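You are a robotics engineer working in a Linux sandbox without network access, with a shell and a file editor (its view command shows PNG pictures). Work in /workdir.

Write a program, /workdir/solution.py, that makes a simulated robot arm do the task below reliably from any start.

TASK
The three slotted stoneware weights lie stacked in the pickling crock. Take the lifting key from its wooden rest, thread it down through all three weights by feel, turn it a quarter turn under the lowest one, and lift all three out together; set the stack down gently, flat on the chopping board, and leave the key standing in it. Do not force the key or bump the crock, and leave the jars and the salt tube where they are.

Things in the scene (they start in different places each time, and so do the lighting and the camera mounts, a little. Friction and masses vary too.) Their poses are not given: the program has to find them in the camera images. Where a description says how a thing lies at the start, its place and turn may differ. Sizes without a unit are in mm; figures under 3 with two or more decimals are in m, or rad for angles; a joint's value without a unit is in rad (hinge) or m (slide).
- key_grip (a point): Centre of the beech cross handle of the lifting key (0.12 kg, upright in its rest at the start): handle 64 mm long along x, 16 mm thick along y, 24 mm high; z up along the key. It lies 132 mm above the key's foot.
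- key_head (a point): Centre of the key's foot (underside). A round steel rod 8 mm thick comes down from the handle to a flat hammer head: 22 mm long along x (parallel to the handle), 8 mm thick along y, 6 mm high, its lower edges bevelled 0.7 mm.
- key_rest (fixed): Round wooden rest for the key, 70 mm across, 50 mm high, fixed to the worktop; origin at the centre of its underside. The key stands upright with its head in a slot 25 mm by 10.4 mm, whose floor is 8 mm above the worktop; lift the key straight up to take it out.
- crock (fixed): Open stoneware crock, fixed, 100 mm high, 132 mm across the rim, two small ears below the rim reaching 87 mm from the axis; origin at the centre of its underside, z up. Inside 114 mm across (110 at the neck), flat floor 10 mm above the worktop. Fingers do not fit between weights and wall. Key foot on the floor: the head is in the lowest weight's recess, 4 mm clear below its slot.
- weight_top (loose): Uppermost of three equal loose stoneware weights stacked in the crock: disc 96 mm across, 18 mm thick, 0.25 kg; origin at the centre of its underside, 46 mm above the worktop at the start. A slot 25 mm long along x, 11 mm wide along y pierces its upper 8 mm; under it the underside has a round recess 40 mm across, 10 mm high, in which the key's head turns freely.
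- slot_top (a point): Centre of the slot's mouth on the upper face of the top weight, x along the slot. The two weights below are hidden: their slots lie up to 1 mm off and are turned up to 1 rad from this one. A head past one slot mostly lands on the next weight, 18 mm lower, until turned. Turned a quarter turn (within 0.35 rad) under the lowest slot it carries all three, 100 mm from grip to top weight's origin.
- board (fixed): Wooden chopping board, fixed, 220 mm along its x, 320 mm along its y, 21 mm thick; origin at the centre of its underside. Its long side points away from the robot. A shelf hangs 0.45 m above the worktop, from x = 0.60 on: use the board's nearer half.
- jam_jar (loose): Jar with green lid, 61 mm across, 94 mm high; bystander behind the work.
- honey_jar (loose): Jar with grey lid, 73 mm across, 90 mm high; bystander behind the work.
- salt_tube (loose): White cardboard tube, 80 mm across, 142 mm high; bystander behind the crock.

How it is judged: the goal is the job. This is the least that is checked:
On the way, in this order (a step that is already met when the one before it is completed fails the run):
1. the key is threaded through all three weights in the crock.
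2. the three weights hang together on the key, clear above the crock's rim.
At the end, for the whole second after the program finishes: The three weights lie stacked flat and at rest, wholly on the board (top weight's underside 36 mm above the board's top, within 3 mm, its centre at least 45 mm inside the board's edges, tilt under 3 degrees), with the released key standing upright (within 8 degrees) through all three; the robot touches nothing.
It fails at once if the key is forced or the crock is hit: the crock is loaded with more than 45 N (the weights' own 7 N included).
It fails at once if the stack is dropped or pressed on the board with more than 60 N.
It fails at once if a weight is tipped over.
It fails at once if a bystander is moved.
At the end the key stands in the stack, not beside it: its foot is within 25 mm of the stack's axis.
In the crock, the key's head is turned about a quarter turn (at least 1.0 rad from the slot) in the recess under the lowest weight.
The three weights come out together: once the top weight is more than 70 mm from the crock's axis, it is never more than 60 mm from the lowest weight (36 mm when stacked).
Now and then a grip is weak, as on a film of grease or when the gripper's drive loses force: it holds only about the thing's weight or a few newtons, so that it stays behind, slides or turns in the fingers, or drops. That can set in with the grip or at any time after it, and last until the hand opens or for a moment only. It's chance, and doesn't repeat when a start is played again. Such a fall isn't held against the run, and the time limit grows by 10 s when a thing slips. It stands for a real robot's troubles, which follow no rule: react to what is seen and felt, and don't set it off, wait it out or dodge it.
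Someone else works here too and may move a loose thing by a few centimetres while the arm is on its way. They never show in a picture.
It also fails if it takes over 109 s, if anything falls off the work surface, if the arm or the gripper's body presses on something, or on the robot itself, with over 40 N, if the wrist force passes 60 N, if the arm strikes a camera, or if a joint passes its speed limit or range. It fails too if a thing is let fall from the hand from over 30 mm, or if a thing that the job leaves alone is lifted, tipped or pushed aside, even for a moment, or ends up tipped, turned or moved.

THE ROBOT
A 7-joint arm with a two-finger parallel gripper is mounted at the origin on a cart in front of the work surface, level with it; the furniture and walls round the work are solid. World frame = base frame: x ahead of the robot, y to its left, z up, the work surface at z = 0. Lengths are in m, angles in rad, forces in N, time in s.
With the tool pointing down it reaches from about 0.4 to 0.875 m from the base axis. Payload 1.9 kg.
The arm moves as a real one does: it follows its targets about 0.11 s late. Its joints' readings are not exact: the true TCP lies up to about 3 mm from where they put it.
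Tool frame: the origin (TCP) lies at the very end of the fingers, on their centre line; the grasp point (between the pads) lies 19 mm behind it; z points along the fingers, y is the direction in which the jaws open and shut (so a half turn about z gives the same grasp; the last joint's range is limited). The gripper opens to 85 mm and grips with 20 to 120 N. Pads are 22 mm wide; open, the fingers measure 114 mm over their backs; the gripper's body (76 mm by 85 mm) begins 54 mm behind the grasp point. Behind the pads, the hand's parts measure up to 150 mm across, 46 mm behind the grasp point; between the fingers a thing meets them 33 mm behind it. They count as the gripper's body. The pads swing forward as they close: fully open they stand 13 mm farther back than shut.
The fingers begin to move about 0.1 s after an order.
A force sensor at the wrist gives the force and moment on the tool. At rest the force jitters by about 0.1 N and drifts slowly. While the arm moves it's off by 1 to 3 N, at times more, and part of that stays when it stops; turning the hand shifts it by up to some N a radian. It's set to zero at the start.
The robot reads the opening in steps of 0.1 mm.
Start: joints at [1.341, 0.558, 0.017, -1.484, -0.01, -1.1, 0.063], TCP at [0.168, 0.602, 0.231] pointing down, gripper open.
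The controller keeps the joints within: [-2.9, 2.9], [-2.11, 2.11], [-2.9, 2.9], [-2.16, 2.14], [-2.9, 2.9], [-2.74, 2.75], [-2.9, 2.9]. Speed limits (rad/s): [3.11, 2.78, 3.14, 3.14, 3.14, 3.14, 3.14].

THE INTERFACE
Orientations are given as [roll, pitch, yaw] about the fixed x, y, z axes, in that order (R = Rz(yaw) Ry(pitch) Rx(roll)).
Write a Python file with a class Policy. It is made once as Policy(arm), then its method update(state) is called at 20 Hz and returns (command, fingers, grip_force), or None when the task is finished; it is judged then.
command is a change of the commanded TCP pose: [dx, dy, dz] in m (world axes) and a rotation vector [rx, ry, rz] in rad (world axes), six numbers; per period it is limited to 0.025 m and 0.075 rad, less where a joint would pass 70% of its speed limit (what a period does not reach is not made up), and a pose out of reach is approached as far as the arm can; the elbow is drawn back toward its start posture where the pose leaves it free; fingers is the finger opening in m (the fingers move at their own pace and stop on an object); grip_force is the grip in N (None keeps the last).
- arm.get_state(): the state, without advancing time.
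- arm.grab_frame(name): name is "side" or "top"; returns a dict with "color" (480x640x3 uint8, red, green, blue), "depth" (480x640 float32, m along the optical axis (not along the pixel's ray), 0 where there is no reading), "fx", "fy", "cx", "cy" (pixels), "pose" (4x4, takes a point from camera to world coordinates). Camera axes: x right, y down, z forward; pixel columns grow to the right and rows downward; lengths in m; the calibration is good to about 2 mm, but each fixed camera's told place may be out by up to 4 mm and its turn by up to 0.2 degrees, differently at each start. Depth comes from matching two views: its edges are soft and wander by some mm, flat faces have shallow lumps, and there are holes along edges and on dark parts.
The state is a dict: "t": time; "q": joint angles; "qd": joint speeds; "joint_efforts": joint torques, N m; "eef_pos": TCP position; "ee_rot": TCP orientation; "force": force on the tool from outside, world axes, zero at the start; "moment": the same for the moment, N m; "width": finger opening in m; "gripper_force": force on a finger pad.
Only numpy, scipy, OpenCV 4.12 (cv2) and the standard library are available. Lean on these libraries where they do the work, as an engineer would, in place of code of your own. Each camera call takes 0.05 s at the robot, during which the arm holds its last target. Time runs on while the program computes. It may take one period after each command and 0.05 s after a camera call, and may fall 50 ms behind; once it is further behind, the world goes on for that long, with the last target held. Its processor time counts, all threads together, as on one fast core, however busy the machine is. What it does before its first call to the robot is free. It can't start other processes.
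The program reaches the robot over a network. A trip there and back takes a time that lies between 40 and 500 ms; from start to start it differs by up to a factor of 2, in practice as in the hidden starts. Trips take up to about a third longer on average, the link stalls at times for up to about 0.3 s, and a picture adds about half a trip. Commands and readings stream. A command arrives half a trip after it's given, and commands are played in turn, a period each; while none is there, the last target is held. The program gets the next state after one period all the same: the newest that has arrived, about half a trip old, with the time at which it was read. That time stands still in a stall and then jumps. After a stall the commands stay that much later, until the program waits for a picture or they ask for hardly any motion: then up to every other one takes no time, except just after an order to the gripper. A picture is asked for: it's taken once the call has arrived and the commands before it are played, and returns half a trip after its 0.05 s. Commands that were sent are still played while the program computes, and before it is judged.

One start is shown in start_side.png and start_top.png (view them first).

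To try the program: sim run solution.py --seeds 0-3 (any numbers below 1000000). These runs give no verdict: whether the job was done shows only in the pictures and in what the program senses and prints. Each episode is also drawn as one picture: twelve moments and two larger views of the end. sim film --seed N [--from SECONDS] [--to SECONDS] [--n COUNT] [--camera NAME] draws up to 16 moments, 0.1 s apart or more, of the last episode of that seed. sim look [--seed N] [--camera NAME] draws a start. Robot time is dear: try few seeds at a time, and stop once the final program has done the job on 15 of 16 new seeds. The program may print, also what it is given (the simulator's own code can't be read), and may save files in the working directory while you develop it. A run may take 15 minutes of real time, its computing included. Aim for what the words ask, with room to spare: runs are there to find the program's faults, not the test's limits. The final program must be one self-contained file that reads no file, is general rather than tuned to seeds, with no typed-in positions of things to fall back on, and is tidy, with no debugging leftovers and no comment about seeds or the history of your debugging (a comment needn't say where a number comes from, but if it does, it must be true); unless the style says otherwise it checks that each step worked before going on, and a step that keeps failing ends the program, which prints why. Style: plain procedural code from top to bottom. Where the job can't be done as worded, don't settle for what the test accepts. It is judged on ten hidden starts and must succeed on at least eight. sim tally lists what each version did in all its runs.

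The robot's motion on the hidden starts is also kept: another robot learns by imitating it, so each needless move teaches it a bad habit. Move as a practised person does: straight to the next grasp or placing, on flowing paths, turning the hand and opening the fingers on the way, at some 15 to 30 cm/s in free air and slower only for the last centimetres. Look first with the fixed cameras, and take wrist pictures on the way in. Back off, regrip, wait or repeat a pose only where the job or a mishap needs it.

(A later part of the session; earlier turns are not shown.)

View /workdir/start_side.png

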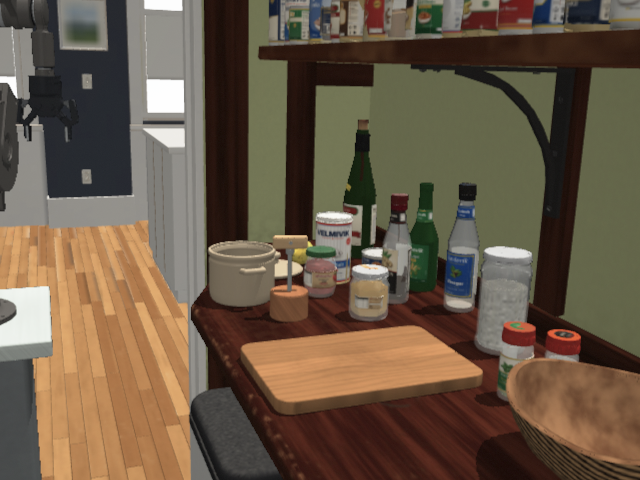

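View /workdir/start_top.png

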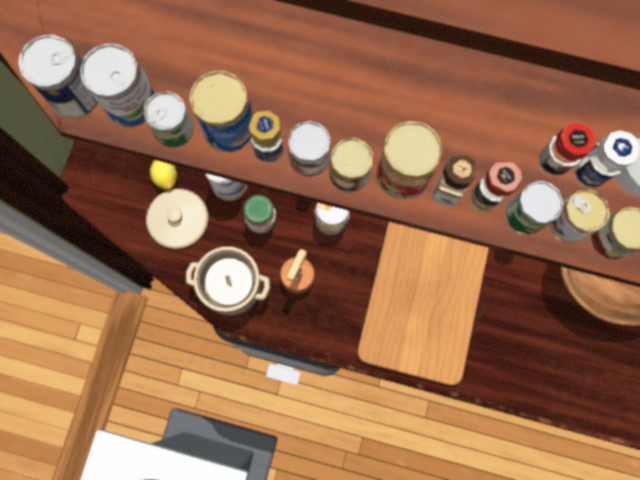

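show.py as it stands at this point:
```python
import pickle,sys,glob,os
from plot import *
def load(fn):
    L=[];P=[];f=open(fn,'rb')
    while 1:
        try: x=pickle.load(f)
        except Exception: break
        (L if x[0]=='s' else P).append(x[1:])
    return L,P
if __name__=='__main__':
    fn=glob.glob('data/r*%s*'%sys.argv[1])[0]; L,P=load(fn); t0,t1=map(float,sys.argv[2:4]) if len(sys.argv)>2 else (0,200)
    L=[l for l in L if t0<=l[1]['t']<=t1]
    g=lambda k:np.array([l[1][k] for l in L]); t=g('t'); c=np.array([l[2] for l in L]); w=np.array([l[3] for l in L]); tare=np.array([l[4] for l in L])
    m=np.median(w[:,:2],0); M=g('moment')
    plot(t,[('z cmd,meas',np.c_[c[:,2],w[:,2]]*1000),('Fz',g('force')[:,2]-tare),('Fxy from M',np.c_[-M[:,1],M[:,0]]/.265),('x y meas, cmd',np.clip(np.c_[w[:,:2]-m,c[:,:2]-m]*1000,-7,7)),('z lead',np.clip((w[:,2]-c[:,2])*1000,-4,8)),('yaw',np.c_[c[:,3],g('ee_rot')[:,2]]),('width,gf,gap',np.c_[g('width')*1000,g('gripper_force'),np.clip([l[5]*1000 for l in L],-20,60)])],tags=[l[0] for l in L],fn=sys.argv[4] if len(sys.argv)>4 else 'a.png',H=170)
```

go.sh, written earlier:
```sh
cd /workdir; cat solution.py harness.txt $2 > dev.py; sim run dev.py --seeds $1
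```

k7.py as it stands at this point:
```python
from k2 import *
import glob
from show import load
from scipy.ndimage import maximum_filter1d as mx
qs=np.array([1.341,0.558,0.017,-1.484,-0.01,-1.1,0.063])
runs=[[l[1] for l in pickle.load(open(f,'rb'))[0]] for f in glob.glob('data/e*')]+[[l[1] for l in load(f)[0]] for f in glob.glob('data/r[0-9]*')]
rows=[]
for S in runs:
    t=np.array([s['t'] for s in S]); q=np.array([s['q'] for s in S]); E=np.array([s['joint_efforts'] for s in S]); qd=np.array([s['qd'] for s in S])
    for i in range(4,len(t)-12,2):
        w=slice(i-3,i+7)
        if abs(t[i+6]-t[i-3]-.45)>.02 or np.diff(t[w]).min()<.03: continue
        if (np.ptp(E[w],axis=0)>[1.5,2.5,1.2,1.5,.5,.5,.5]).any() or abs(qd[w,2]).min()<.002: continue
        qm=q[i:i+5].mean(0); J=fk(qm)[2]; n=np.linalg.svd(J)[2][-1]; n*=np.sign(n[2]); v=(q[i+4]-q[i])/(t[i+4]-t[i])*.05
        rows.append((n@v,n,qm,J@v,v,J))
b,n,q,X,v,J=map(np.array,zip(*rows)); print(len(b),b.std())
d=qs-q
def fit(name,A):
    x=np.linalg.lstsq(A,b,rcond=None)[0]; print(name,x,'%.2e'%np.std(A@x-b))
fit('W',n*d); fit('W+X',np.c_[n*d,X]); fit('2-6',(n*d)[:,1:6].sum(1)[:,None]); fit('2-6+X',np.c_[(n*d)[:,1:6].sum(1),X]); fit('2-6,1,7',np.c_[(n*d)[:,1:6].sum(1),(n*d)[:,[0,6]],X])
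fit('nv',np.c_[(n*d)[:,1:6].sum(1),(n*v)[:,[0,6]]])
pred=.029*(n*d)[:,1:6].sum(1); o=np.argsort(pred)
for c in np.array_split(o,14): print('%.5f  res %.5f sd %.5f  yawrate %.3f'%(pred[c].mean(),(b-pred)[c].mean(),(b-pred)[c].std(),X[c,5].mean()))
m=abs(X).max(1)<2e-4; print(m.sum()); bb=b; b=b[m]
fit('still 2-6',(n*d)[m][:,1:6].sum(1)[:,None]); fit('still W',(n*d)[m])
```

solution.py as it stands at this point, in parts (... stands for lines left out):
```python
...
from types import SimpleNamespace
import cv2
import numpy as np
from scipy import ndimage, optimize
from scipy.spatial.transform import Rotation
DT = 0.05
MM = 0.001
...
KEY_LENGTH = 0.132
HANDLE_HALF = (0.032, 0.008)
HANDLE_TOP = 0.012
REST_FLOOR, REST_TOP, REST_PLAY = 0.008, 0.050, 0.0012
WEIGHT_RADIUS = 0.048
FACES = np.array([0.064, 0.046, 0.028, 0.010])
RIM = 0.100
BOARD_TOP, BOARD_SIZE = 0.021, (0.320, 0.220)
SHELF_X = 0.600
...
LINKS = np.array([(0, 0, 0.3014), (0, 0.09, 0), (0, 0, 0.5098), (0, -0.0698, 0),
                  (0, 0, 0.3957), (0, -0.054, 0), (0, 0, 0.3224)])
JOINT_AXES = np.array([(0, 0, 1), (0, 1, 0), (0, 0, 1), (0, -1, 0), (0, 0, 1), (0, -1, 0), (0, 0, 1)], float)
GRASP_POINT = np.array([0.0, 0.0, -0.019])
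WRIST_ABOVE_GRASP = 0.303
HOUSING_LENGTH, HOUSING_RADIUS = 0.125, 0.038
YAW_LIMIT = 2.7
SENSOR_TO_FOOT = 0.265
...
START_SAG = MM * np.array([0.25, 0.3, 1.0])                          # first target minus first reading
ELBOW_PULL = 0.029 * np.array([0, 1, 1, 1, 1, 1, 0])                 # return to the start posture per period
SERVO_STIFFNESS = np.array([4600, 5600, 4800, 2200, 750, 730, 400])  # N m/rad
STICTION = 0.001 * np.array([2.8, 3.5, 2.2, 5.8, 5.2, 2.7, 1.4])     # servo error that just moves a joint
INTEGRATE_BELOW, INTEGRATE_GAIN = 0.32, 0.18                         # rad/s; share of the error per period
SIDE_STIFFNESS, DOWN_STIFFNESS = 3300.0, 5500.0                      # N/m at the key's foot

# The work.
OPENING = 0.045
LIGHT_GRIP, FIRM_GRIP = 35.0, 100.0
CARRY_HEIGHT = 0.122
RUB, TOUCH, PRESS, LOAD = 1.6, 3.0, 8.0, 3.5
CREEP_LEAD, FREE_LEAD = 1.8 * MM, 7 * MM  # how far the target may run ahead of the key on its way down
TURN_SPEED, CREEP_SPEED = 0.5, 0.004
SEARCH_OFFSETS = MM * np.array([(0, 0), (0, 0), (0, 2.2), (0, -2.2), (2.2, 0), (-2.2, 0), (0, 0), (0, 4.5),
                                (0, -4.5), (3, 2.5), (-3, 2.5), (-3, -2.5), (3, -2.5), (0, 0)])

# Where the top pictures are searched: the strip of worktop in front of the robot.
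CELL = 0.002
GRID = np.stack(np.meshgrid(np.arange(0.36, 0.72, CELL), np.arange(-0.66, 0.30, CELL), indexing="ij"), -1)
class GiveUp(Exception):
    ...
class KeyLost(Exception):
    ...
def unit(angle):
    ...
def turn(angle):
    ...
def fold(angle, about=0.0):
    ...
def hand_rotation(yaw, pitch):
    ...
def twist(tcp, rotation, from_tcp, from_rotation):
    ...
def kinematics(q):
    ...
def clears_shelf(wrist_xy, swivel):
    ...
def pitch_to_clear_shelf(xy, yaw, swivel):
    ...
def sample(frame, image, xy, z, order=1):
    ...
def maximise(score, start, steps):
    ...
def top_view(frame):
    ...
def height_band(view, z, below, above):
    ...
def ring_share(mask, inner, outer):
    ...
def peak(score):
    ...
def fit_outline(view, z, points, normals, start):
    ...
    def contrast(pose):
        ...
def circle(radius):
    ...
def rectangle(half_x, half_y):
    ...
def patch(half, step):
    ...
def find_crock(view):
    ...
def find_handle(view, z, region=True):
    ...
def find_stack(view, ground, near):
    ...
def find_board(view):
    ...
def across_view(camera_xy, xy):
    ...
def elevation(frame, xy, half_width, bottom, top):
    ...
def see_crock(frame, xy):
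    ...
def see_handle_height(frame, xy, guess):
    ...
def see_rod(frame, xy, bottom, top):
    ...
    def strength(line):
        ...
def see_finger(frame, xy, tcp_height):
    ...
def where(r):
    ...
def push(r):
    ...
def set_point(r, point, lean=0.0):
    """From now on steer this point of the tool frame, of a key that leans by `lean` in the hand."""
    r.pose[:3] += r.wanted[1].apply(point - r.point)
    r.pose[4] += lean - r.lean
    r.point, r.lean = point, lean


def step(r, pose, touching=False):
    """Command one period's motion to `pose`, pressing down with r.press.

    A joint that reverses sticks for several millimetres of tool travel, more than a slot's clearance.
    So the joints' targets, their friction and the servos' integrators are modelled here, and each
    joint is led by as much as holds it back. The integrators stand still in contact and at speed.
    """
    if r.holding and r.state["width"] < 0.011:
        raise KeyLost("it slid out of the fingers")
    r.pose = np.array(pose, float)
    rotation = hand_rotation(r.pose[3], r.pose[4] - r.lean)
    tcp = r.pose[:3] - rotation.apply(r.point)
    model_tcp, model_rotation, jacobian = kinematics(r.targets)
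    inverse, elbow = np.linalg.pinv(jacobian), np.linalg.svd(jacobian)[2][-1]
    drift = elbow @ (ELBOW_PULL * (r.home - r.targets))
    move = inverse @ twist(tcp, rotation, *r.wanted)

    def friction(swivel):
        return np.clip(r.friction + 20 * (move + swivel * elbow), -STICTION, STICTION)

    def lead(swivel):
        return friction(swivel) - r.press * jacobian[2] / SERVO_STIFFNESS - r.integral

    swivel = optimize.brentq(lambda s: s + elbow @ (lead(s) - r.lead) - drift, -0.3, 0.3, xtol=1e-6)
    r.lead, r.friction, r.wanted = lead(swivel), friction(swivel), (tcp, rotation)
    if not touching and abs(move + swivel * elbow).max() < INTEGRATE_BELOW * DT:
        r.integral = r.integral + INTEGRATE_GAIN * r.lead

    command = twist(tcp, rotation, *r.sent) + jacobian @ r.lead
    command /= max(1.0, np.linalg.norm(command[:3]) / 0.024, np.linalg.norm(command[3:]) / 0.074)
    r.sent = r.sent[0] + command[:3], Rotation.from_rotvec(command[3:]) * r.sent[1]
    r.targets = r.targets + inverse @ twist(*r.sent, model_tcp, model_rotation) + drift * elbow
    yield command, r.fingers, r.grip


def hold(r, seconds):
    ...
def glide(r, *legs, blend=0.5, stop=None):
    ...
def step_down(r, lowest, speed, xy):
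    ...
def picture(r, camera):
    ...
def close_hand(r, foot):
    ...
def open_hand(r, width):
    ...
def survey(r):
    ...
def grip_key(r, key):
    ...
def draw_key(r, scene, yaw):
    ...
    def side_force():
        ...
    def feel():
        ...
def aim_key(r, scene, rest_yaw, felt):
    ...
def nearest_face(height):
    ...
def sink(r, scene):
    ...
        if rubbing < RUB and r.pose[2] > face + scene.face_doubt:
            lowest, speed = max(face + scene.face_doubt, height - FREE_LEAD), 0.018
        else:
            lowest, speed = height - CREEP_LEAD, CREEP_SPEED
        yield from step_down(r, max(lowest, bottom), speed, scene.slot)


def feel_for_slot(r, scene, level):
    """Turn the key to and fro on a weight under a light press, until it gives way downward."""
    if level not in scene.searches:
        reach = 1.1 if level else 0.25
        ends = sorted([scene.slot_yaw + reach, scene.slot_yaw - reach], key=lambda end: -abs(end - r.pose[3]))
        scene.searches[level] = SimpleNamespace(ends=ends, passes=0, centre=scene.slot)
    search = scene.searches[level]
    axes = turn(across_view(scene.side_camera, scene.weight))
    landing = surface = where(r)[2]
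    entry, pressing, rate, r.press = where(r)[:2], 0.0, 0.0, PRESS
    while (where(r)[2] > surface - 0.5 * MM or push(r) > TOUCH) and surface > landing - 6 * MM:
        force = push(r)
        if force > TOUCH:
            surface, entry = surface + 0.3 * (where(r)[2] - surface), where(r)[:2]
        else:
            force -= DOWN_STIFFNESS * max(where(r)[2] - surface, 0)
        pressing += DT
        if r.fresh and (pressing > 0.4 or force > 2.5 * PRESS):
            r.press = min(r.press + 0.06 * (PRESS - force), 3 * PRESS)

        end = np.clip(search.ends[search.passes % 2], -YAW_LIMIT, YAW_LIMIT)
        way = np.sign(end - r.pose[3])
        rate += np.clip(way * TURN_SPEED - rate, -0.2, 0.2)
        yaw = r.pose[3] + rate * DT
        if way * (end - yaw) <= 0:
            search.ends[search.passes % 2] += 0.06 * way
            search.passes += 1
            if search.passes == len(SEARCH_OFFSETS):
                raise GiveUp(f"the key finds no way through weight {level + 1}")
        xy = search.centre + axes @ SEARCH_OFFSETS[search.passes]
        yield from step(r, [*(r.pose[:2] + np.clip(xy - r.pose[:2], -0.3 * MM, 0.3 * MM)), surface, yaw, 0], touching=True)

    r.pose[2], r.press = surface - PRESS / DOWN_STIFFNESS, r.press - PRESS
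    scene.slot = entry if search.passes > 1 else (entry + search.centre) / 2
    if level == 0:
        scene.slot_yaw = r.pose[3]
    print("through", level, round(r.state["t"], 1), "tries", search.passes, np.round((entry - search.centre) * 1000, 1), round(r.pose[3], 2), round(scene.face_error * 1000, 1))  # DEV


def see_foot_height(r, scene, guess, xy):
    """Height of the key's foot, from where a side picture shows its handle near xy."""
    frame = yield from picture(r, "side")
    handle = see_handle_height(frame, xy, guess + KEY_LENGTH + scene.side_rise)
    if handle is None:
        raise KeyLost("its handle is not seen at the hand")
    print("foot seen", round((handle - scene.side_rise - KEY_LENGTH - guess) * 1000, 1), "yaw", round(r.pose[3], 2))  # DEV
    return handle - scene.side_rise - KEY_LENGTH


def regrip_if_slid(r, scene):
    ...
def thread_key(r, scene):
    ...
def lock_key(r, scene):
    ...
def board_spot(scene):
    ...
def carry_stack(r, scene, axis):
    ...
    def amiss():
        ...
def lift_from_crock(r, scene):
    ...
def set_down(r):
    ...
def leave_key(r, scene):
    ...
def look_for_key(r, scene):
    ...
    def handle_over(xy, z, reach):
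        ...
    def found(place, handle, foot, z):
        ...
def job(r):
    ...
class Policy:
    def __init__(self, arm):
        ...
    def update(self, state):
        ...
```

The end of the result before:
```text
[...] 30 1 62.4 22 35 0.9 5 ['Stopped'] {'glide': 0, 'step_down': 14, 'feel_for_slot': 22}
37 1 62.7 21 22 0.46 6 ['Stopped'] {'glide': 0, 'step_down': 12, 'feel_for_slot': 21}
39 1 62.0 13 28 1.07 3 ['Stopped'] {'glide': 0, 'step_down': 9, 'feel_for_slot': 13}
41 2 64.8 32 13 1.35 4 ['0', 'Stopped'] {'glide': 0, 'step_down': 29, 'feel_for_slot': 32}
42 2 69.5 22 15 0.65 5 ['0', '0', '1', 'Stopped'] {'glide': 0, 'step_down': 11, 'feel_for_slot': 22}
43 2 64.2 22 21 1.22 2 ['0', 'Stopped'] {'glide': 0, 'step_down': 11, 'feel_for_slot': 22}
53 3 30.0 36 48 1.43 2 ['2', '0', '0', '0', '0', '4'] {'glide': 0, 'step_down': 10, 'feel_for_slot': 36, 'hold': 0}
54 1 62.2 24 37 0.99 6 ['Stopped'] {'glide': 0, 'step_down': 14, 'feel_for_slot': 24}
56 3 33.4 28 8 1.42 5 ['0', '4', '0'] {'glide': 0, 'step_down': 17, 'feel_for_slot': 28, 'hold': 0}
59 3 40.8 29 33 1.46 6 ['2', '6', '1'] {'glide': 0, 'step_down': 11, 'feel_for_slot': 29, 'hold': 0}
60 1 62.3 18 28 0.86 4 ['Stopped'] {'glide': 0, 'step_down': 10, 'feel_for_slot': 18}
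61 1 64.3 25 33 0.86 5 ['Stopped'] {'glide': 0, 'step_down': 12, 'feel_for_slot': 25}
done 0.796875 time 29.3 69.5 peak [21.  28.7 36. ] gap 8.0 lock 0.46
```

```bash
cd /workdir; python3 mt.py s20; python3 show.py model 1 22;python3 mt.py s11; python3 show.py model 1 25 b.png
```

View /workdir/a.png

```text
(20, 1, 77.4, 20, 36, np.float64(0.68), 5, ['Stopped'], {'glide': 0, 'step_down': 12, 'feel_for_slot': 20})
(11, 3, 46.1, 33, 43, np.float64(1.43), 4, ['1', '5'], {'glide': 0, 'step_down': 11, 'feel_for_slot': 33, 'hold': 0})
```

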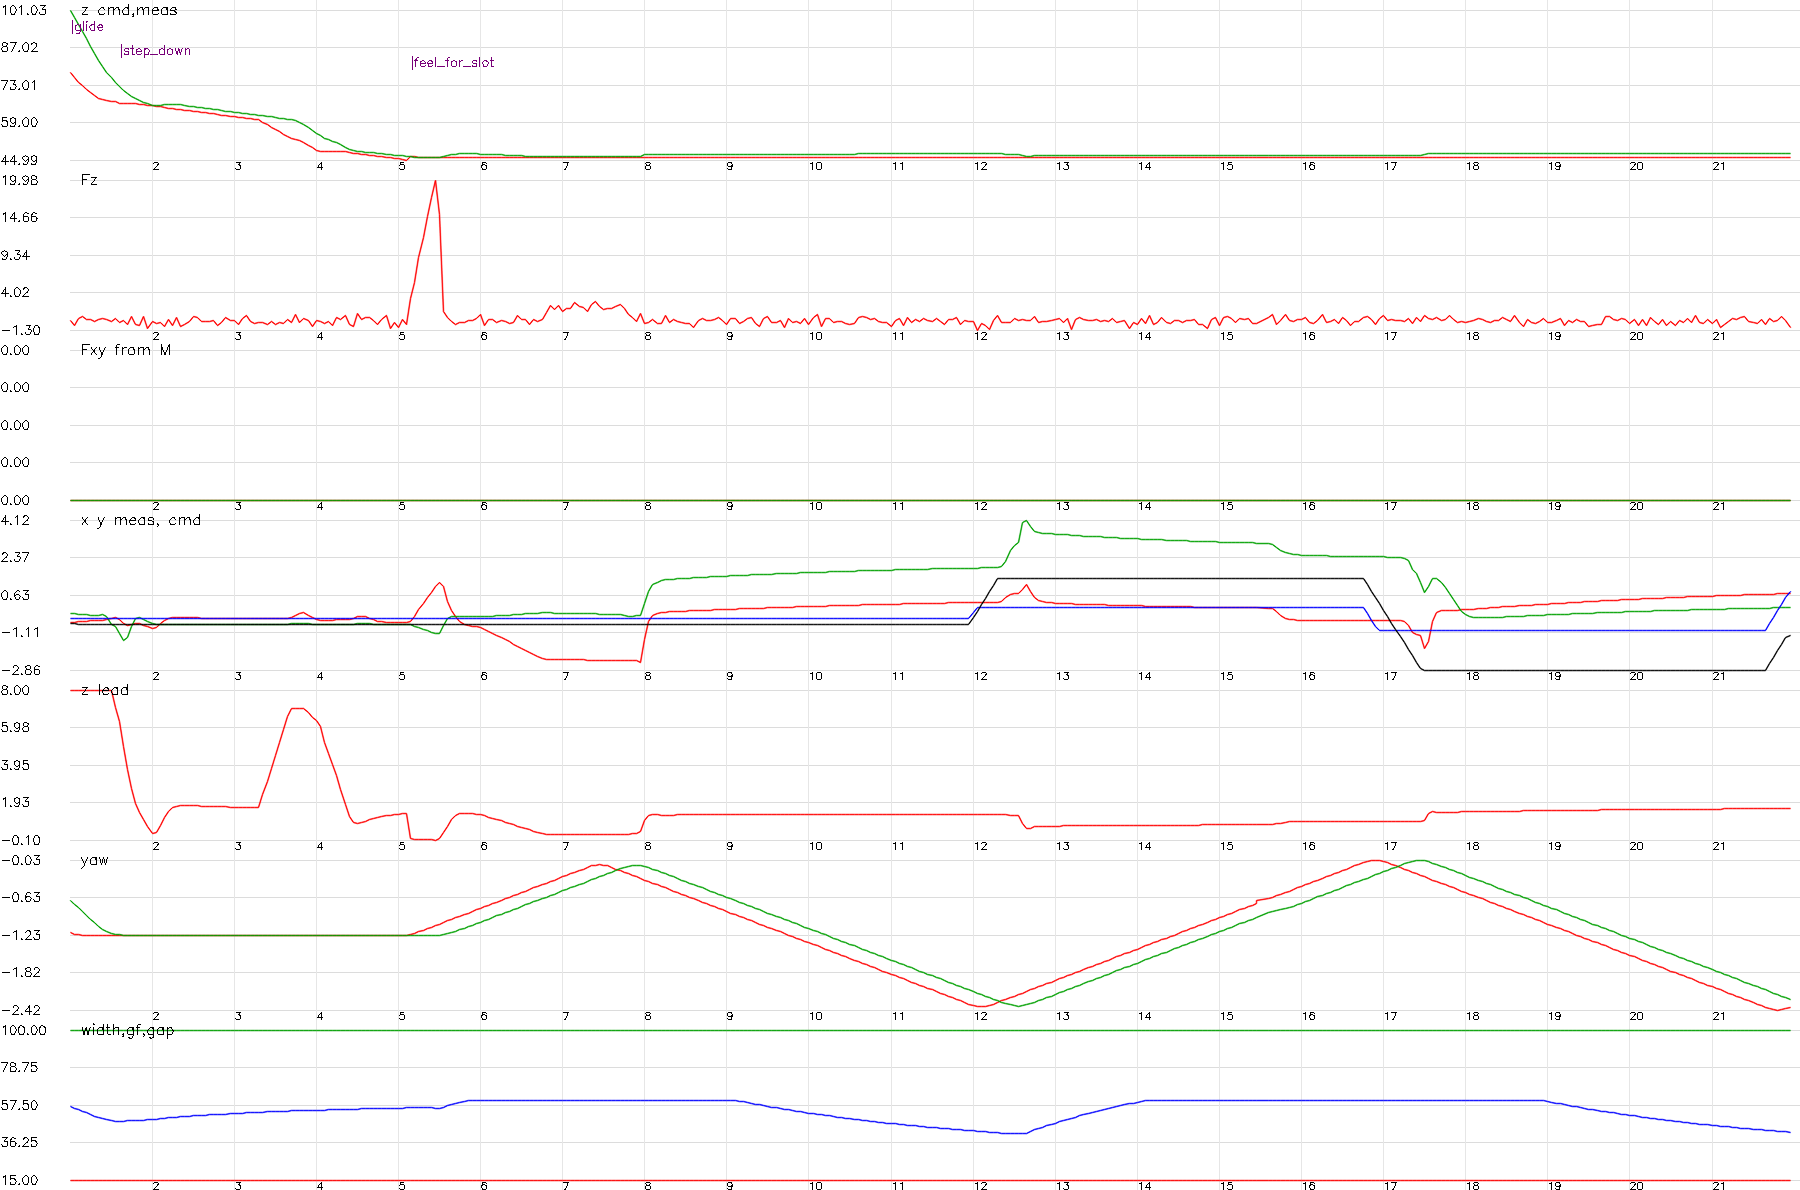

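```bash
cd /workdir; python3 - <<'E'
s=open('solution.py').read()
a=s.index("def feel_for_slot"); b=s.index("def see_foot_height")
s=s[:a]+'''def feel_for_slot(r, scene, level):
    """Turn the key to and fro on a weight under a light press, until it gives way downward."""
    if level not in scene.searches:
        reach = 1.1 if level else 0.25
        ends = sorted([scene.slot_yaw + reach, scene.slot_yaw - reach], key=lambda end: -abs(end - r.pose[3]))
        scene.searches[level] = SimpleNamespace(ends=ends, passes=0, centre=scene.slot)
    search = scene.searches[level]
    axes = turn(across_view(scene.side_camera, scene.weight))
    landing = surface = where(r)[2]
    restate_height(r, surface)
    r.press, pressing = PRESS, 0.0
    entry, aim, trim = where(r)[:2], r.pose[:2], np.zeros(2)
    while (where(r)[2] > surface - 0.5 * MM or push(r) > TOUCH) and surface > landing - 6 * MM:
        foot, force = where(r), push(r)
        if force > TOUCH:
            surface, entry = surface + 0.3 * (foot[2] - surface), foot[:2]
        else:
            force -= DOWN_STIFFNESS * max(foot[2] - surface, 0)
        pressing += DT
        if r.fresh and pressing > 0.4:
            r.press = min(r.press + GAIN * (PRESS - force), 6 * PRESS)
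            trim += TRIM * (aim - foot[:2])

        end = np.clip(search.ends[search.passes % 2], -YAW_LIMIT, YAW_LIMIT)
        way = np.sign(end - r.pose[3])
        yaw = r.pose[3] + way * TURN_SPEED * DT
        if way * (end - yaw) <= 0:
            search.ends[search.passes % 2] += 0.06 * way
            search.passes += 1
            if search.passes == len(SEARCH_OFFSETS):
                raise GiveUp(f"the key finds no way through weight {level + 1}")
        aim = aim + np.clip(search.centre + axes @ SEARCH_OFFSETS[search.passes] - aim, -0.3 * MM, 0.3 * MM)
        yield from step(r, [*(aim + trim), surface, yaw, 0], touching=True)

    r.press -= PRESS
    r.pose[2] -= PRESS / DOWN_STIFFNESS
    scene.slot = entry if search.passes > 1 else (entry + search.centre) / 2
    if level == 0:
        scene.slot_yaw = r.pose[3]
    print("through", level, round(r.state["t"], 1), "tries", search.passes, np.round((entry - search.centre) * 1000, 1), round(r.pose[3], 2), round(scene.face_error * 1000, 1))  # DEV


'''+s[b:]
s=s.replace('''def step(r, pose, touching''','''def restate_height(r, height):
    """Take back the part of a descent that a contact has prevented."""
    r.wanted[0][2] += height - r.pose[2]
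    r.pose[2] = height


def step(r, pose, touching''')
s=s.replace("TURN_SPEED, CREEP","GAIN, TRIM = 0.05, 0.04\nTURN_SPEED, CREEP")
open('solution.py','w').write(s)
E
python3 mt.py 64; python3 mt.py 64 CREEP_LEAD=.0013 CREEP_SPEED=.003;python3 mt.py s20; python3 show.py model 1 22
```

View /workdir/a.png

```text
1 3 17.5 33 42 1.45 6 ['0', '0'] {'glide': 0, 'step_down': 13, 'feel_for_slot': 33, 'hold': 0}
3 3 18.0 30 46 1.5 4 ['1'] {'glide': 0, 'step_down': 12, 'feel_for_slot': 30, 'hold': 0}
5 3 24.0 33 26 1.43 3 ['1', '1'] {'glide': 0, 'step_down': 15, 'feel_for_slot': 33, 'hold': 0}
7 3 23.8 28 30 1.43 5 ['2', '2', '0'] {'glide': 0, 'step_down': 20, 'feel_for_slot': 28, 'hold': 0}
8 3 31.1 33 47 1.45 2 ['0', '0', '0', '4', '0'] {'glide': 0, 'step_down': 25, 'feel_for_slot': 33, 'hold': 0}
11 3 26.4 35 47 1.43 4 ['1', '1'] {'glide': 0, 'step_down': 11, 'feel_for_slot': 35, 'hold': 0}
12 3 42.8 19 42 1.42 4 ['1', '5'] {'glide': 0, 'step_down': 9, 'feel_for_slot': 19, 'hold': 0}
27 3 40.3 21 26 1.43 3 ['2', '6', '0'] {'glide': 0, 'step_down': 10, 'feel_for_slot': 21, 'hold': 0}
40 3 19.1 28 18 1.43 3 ['1'] {'glide': 0, 'step_down': 11, 'feel_for_slot': 28, 'hold': 0}
50 3 20.9 30 28 1.42 2 ['2', '0'] {'glide': 0, 'step_down': 8, 'feel_for_slot': 30, 'hold': 0}
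53 3 30.2 63 55 1.43 2 ['4', '2', '0', '0', '0', '0', '0', '0', '1'] {'glide': 13, 'step_down': 47, 'feel_for_slot': 63, 'hold': 14}
59 3 27.1 33 37 1.42 6 ['2', '2', '1', '1'] {'glide': 0, 'step_down': 11, 'feel_for_slot': 33, 'hold': 0}
done 1.0 time 21.5 42.8 peak [22. 30. 63.] gap 7.0 lock 1.42
7 3 24.7 32 31 1.42 5 ['2', '2', '0'] {'glide': 0, 'step_down': 20, 'feel_for_slot': 32, 'hold': 0}
11 3 27.1 35 47 1.43 4 ['1', '1'] {'glide': 0, 'step_down': 8, 'feel_for_slot': 35, 'hold': 0}
12 3 41.6 15 42 1.42 4 ['1', '5'] {'glide': 0, 'step_down': 8, 'feel_for_slot': 15, 'hold': 0}
17 3 17.1 33 12 1.43 5 ['0', '0', '0'] {'glide': 0, 'step_down': 12, 'feel_for_slot': 33, 'hold': 0}
20 3 23.2 34 42 1.55 5 ['1', '1', '1'] {'glide': 0, 'step_down': 18, 'feel_for_slot': 34, 'hold': 0}
22 3 41.6 18 30 1.42 3 ['2', '3'] {'glide': 0, 'step_down': 9, 'feel_for_slot': 18, 'hold': 0}
27 3 41.0 18 25 1.43 3 ['2', '6', '0'] {'glide': 0, 'step_down': 12, 'feel_for_slot': 18, 'hold': 0}
33 3 17.5 30 26 1.52 2 ['2', '4', '0', '0', '0', '0'] {'glide': 0, 'step_down': 14, 'feel_for_slot': 30, 'hold': 0}
50 3 21.8 31 28 1.42 2 ['2', '0'] {'glide': 0, 'step_down': 6, 'feel_for_slot': 31, 'hold': 0}
56 3 20.3 30 12 1.54 5 ['0', '1'] {'glide': 0, 'step_down': 16, 'feel_for_slot': 30, 'hold': 0}
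done 1.0 time 21.6 41.6 peak [20.  29.1 35. ] gap 7.0 lock 1.42
(20, 3, 22.4, 21, 42, np.float64(1.42), 5, ['1', '1'], {'glide': 0, 'step_down': 13, 'feel_for_slot': 21, 'hold': 0})
```

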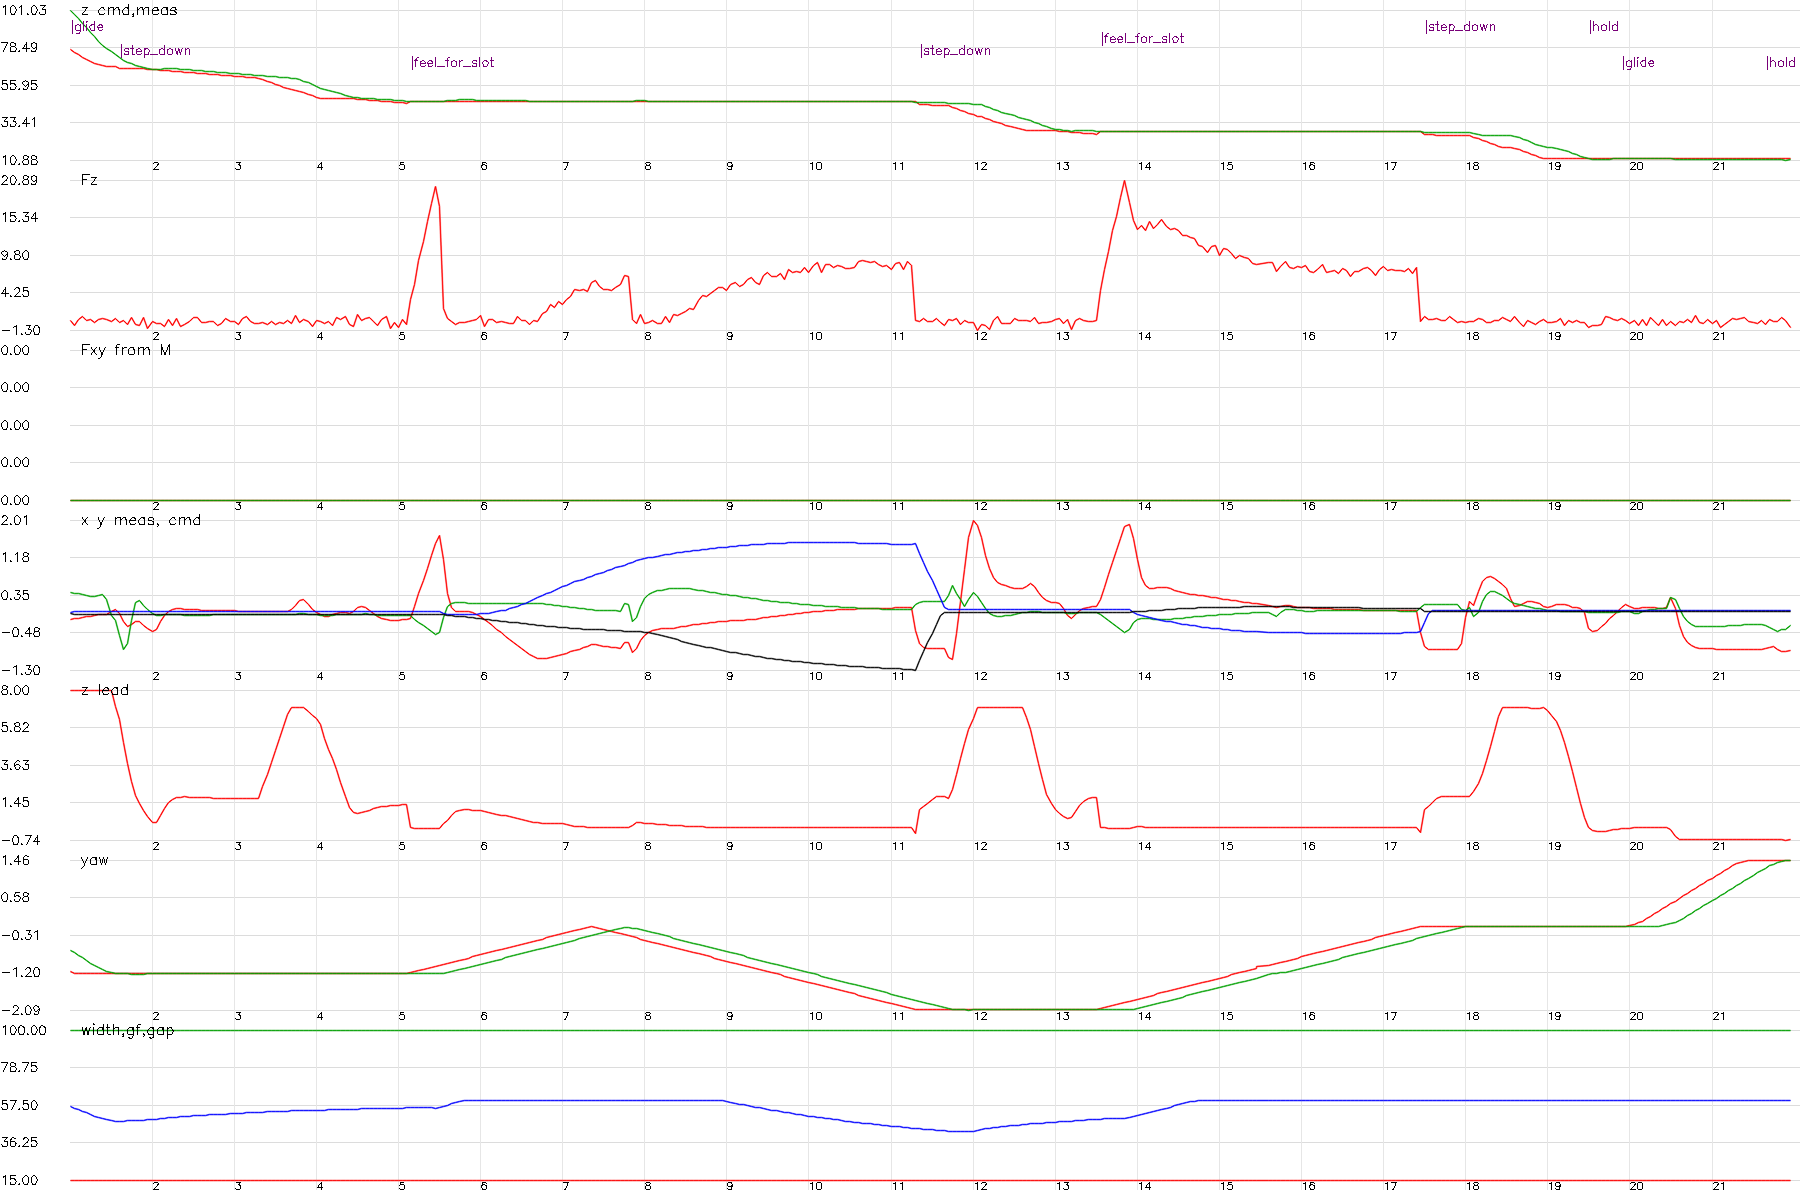

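```bash
cd /workdir; sed -i 's/TURN_SPEED, CREEP_SPEED = 0.5, 0.004/TURN_SPEED, CREEP_SPEED = 0.5, 0.0035/; s/FREE_LEAD = 1.8/FREE_LEAD = 1.3/' solution.py; bash go.sh 0,1,5,6; cat > v8.py <<'E'
import glob,sys,os
from solution import *
from show import load
cols=[]
for fn in sorted(glob.glob('data/r[0-9]*'),key=os.path.getmtime)[-int(sys.argv[1]):]:
    L,P=load(fn); col=[]
    for n,f,st in (P[3],P[-1]):
        s,z,c=elevation(f,st['eef_pos'][:2],.055,.02 if len(col) else .09,.2)
        hue,sat,val=cv2.split(cv2.cvtColor(c/255,cv2.COLOR_RGB2HSV)); w=(hue>18)&(hue<42)&(sat>.35)&(sat<.62)&(val>.3); w=ndimage.binary_opening(w,np.ones((24,8)))
        a=c[::-1,:,::-1].astype('u1'); b=a.copy(); b[w[::-1]]=(255,0,0); col.append(np.vstack([a,b]))
    cols.append(np.vstack(col))
cv2.imwrite('a.png',np.hstack(cols))
E
python3 v8.py 8
```

View /workdir/a.png

```text
seed 0: ran (34.47 s, 0.14 s of it while the program computed)
  peaks (forces smoothed over 0.04 s; joint_speed as a share of its limit): {'wrist_N': 15.55, 'joint_speed': 0.32}
  printed:
    /workdir/data/r22668394.pkl
    side [-3.4 -1.   0.5 -4.5 -2.  -1.5] -0.0
    through 1 15.4 tries 0 [0.1 0.3] 0.25 0.1
    through 2 20.1 tries 0 [-0.6 -0.3] -1.22 0.3
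    foot seen -4.0 yaw -1.22
    end [-0.003  0.   ] 0.15149999999999997
seed 1: ran (31.55 s, 0.24 s of it while the program computed)
  peaks (forces smoothed over 0.04 s; joint_speed as a share of its limit): {'wrist_N': 10.76, 'joint_speed': 0.35}
  printed:
    /workdir/data/r22668452.pkl
    side [ 6.6 -3.  -0.5  5.2  1.5 -3.1] 0.014
    through 1 14.9 tries 0 [ 1.  -0.6] 1.15 0.3
    through 2 18.3 tries 0 [-0.3  0.3] 0.45 0.3
    foot seen -1.0 yaw 0.45
    end [-0.00203752  0.01886823] 0.13699999999999996
seed 5: ran (33.38 s, 0.11 s of it while the program computed)
  peaks (forces smoothed over 0.04 s; joint_speed as a share of its limit): {'wrist_N': 14.36, 'joint_speed': 0.32}
  printed:
    /workdir/data/r22668451.pkl
    side [-3.6  3.2  0.7 -3.5 -5.5 -0. ] -0.0
    through 1 15.2 tries 0 [-0.1 -0. ] 0.04 0.2
    through 2 20.4 tries 0 [-0.4  0. ] -1.64 0.3
    foot seen -4.5 yaw -1.64
    end [-0.00184074  0.00946357] 0.15619999999999995
seed 6: ran (31.5 s, 0.16 s of it while the program computed)
  peaks (forces smoothed over 0.04 s; joint_speed as a share of its limit): {'wrist_N': 16.02, 'joint_speed': 0.33}
  printed:
    /workdir/data/r22669196.pkl
    side [-0.4  2.4  1.4 -0.5 -0.   0.1] 0.001
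    through 1 15.2 tries 0 [-0.1 -0. ] 0.4 0.2
    foot seen -1.0 yaw 0.4
    end [-1.00058082e-03  3.87832522e-06] 0.15439999999999993
seed 0 drawn, picture: /workdir/pics/film_20_0.png
seed 1 drawn, picture: /workdir/pics/film_20_1.png
seed 5 drawn, picture: /workdir/pics/film_20_5.png
seed 6 drawn, picture: /workdir/pics/film_20_6.png
4 run
```

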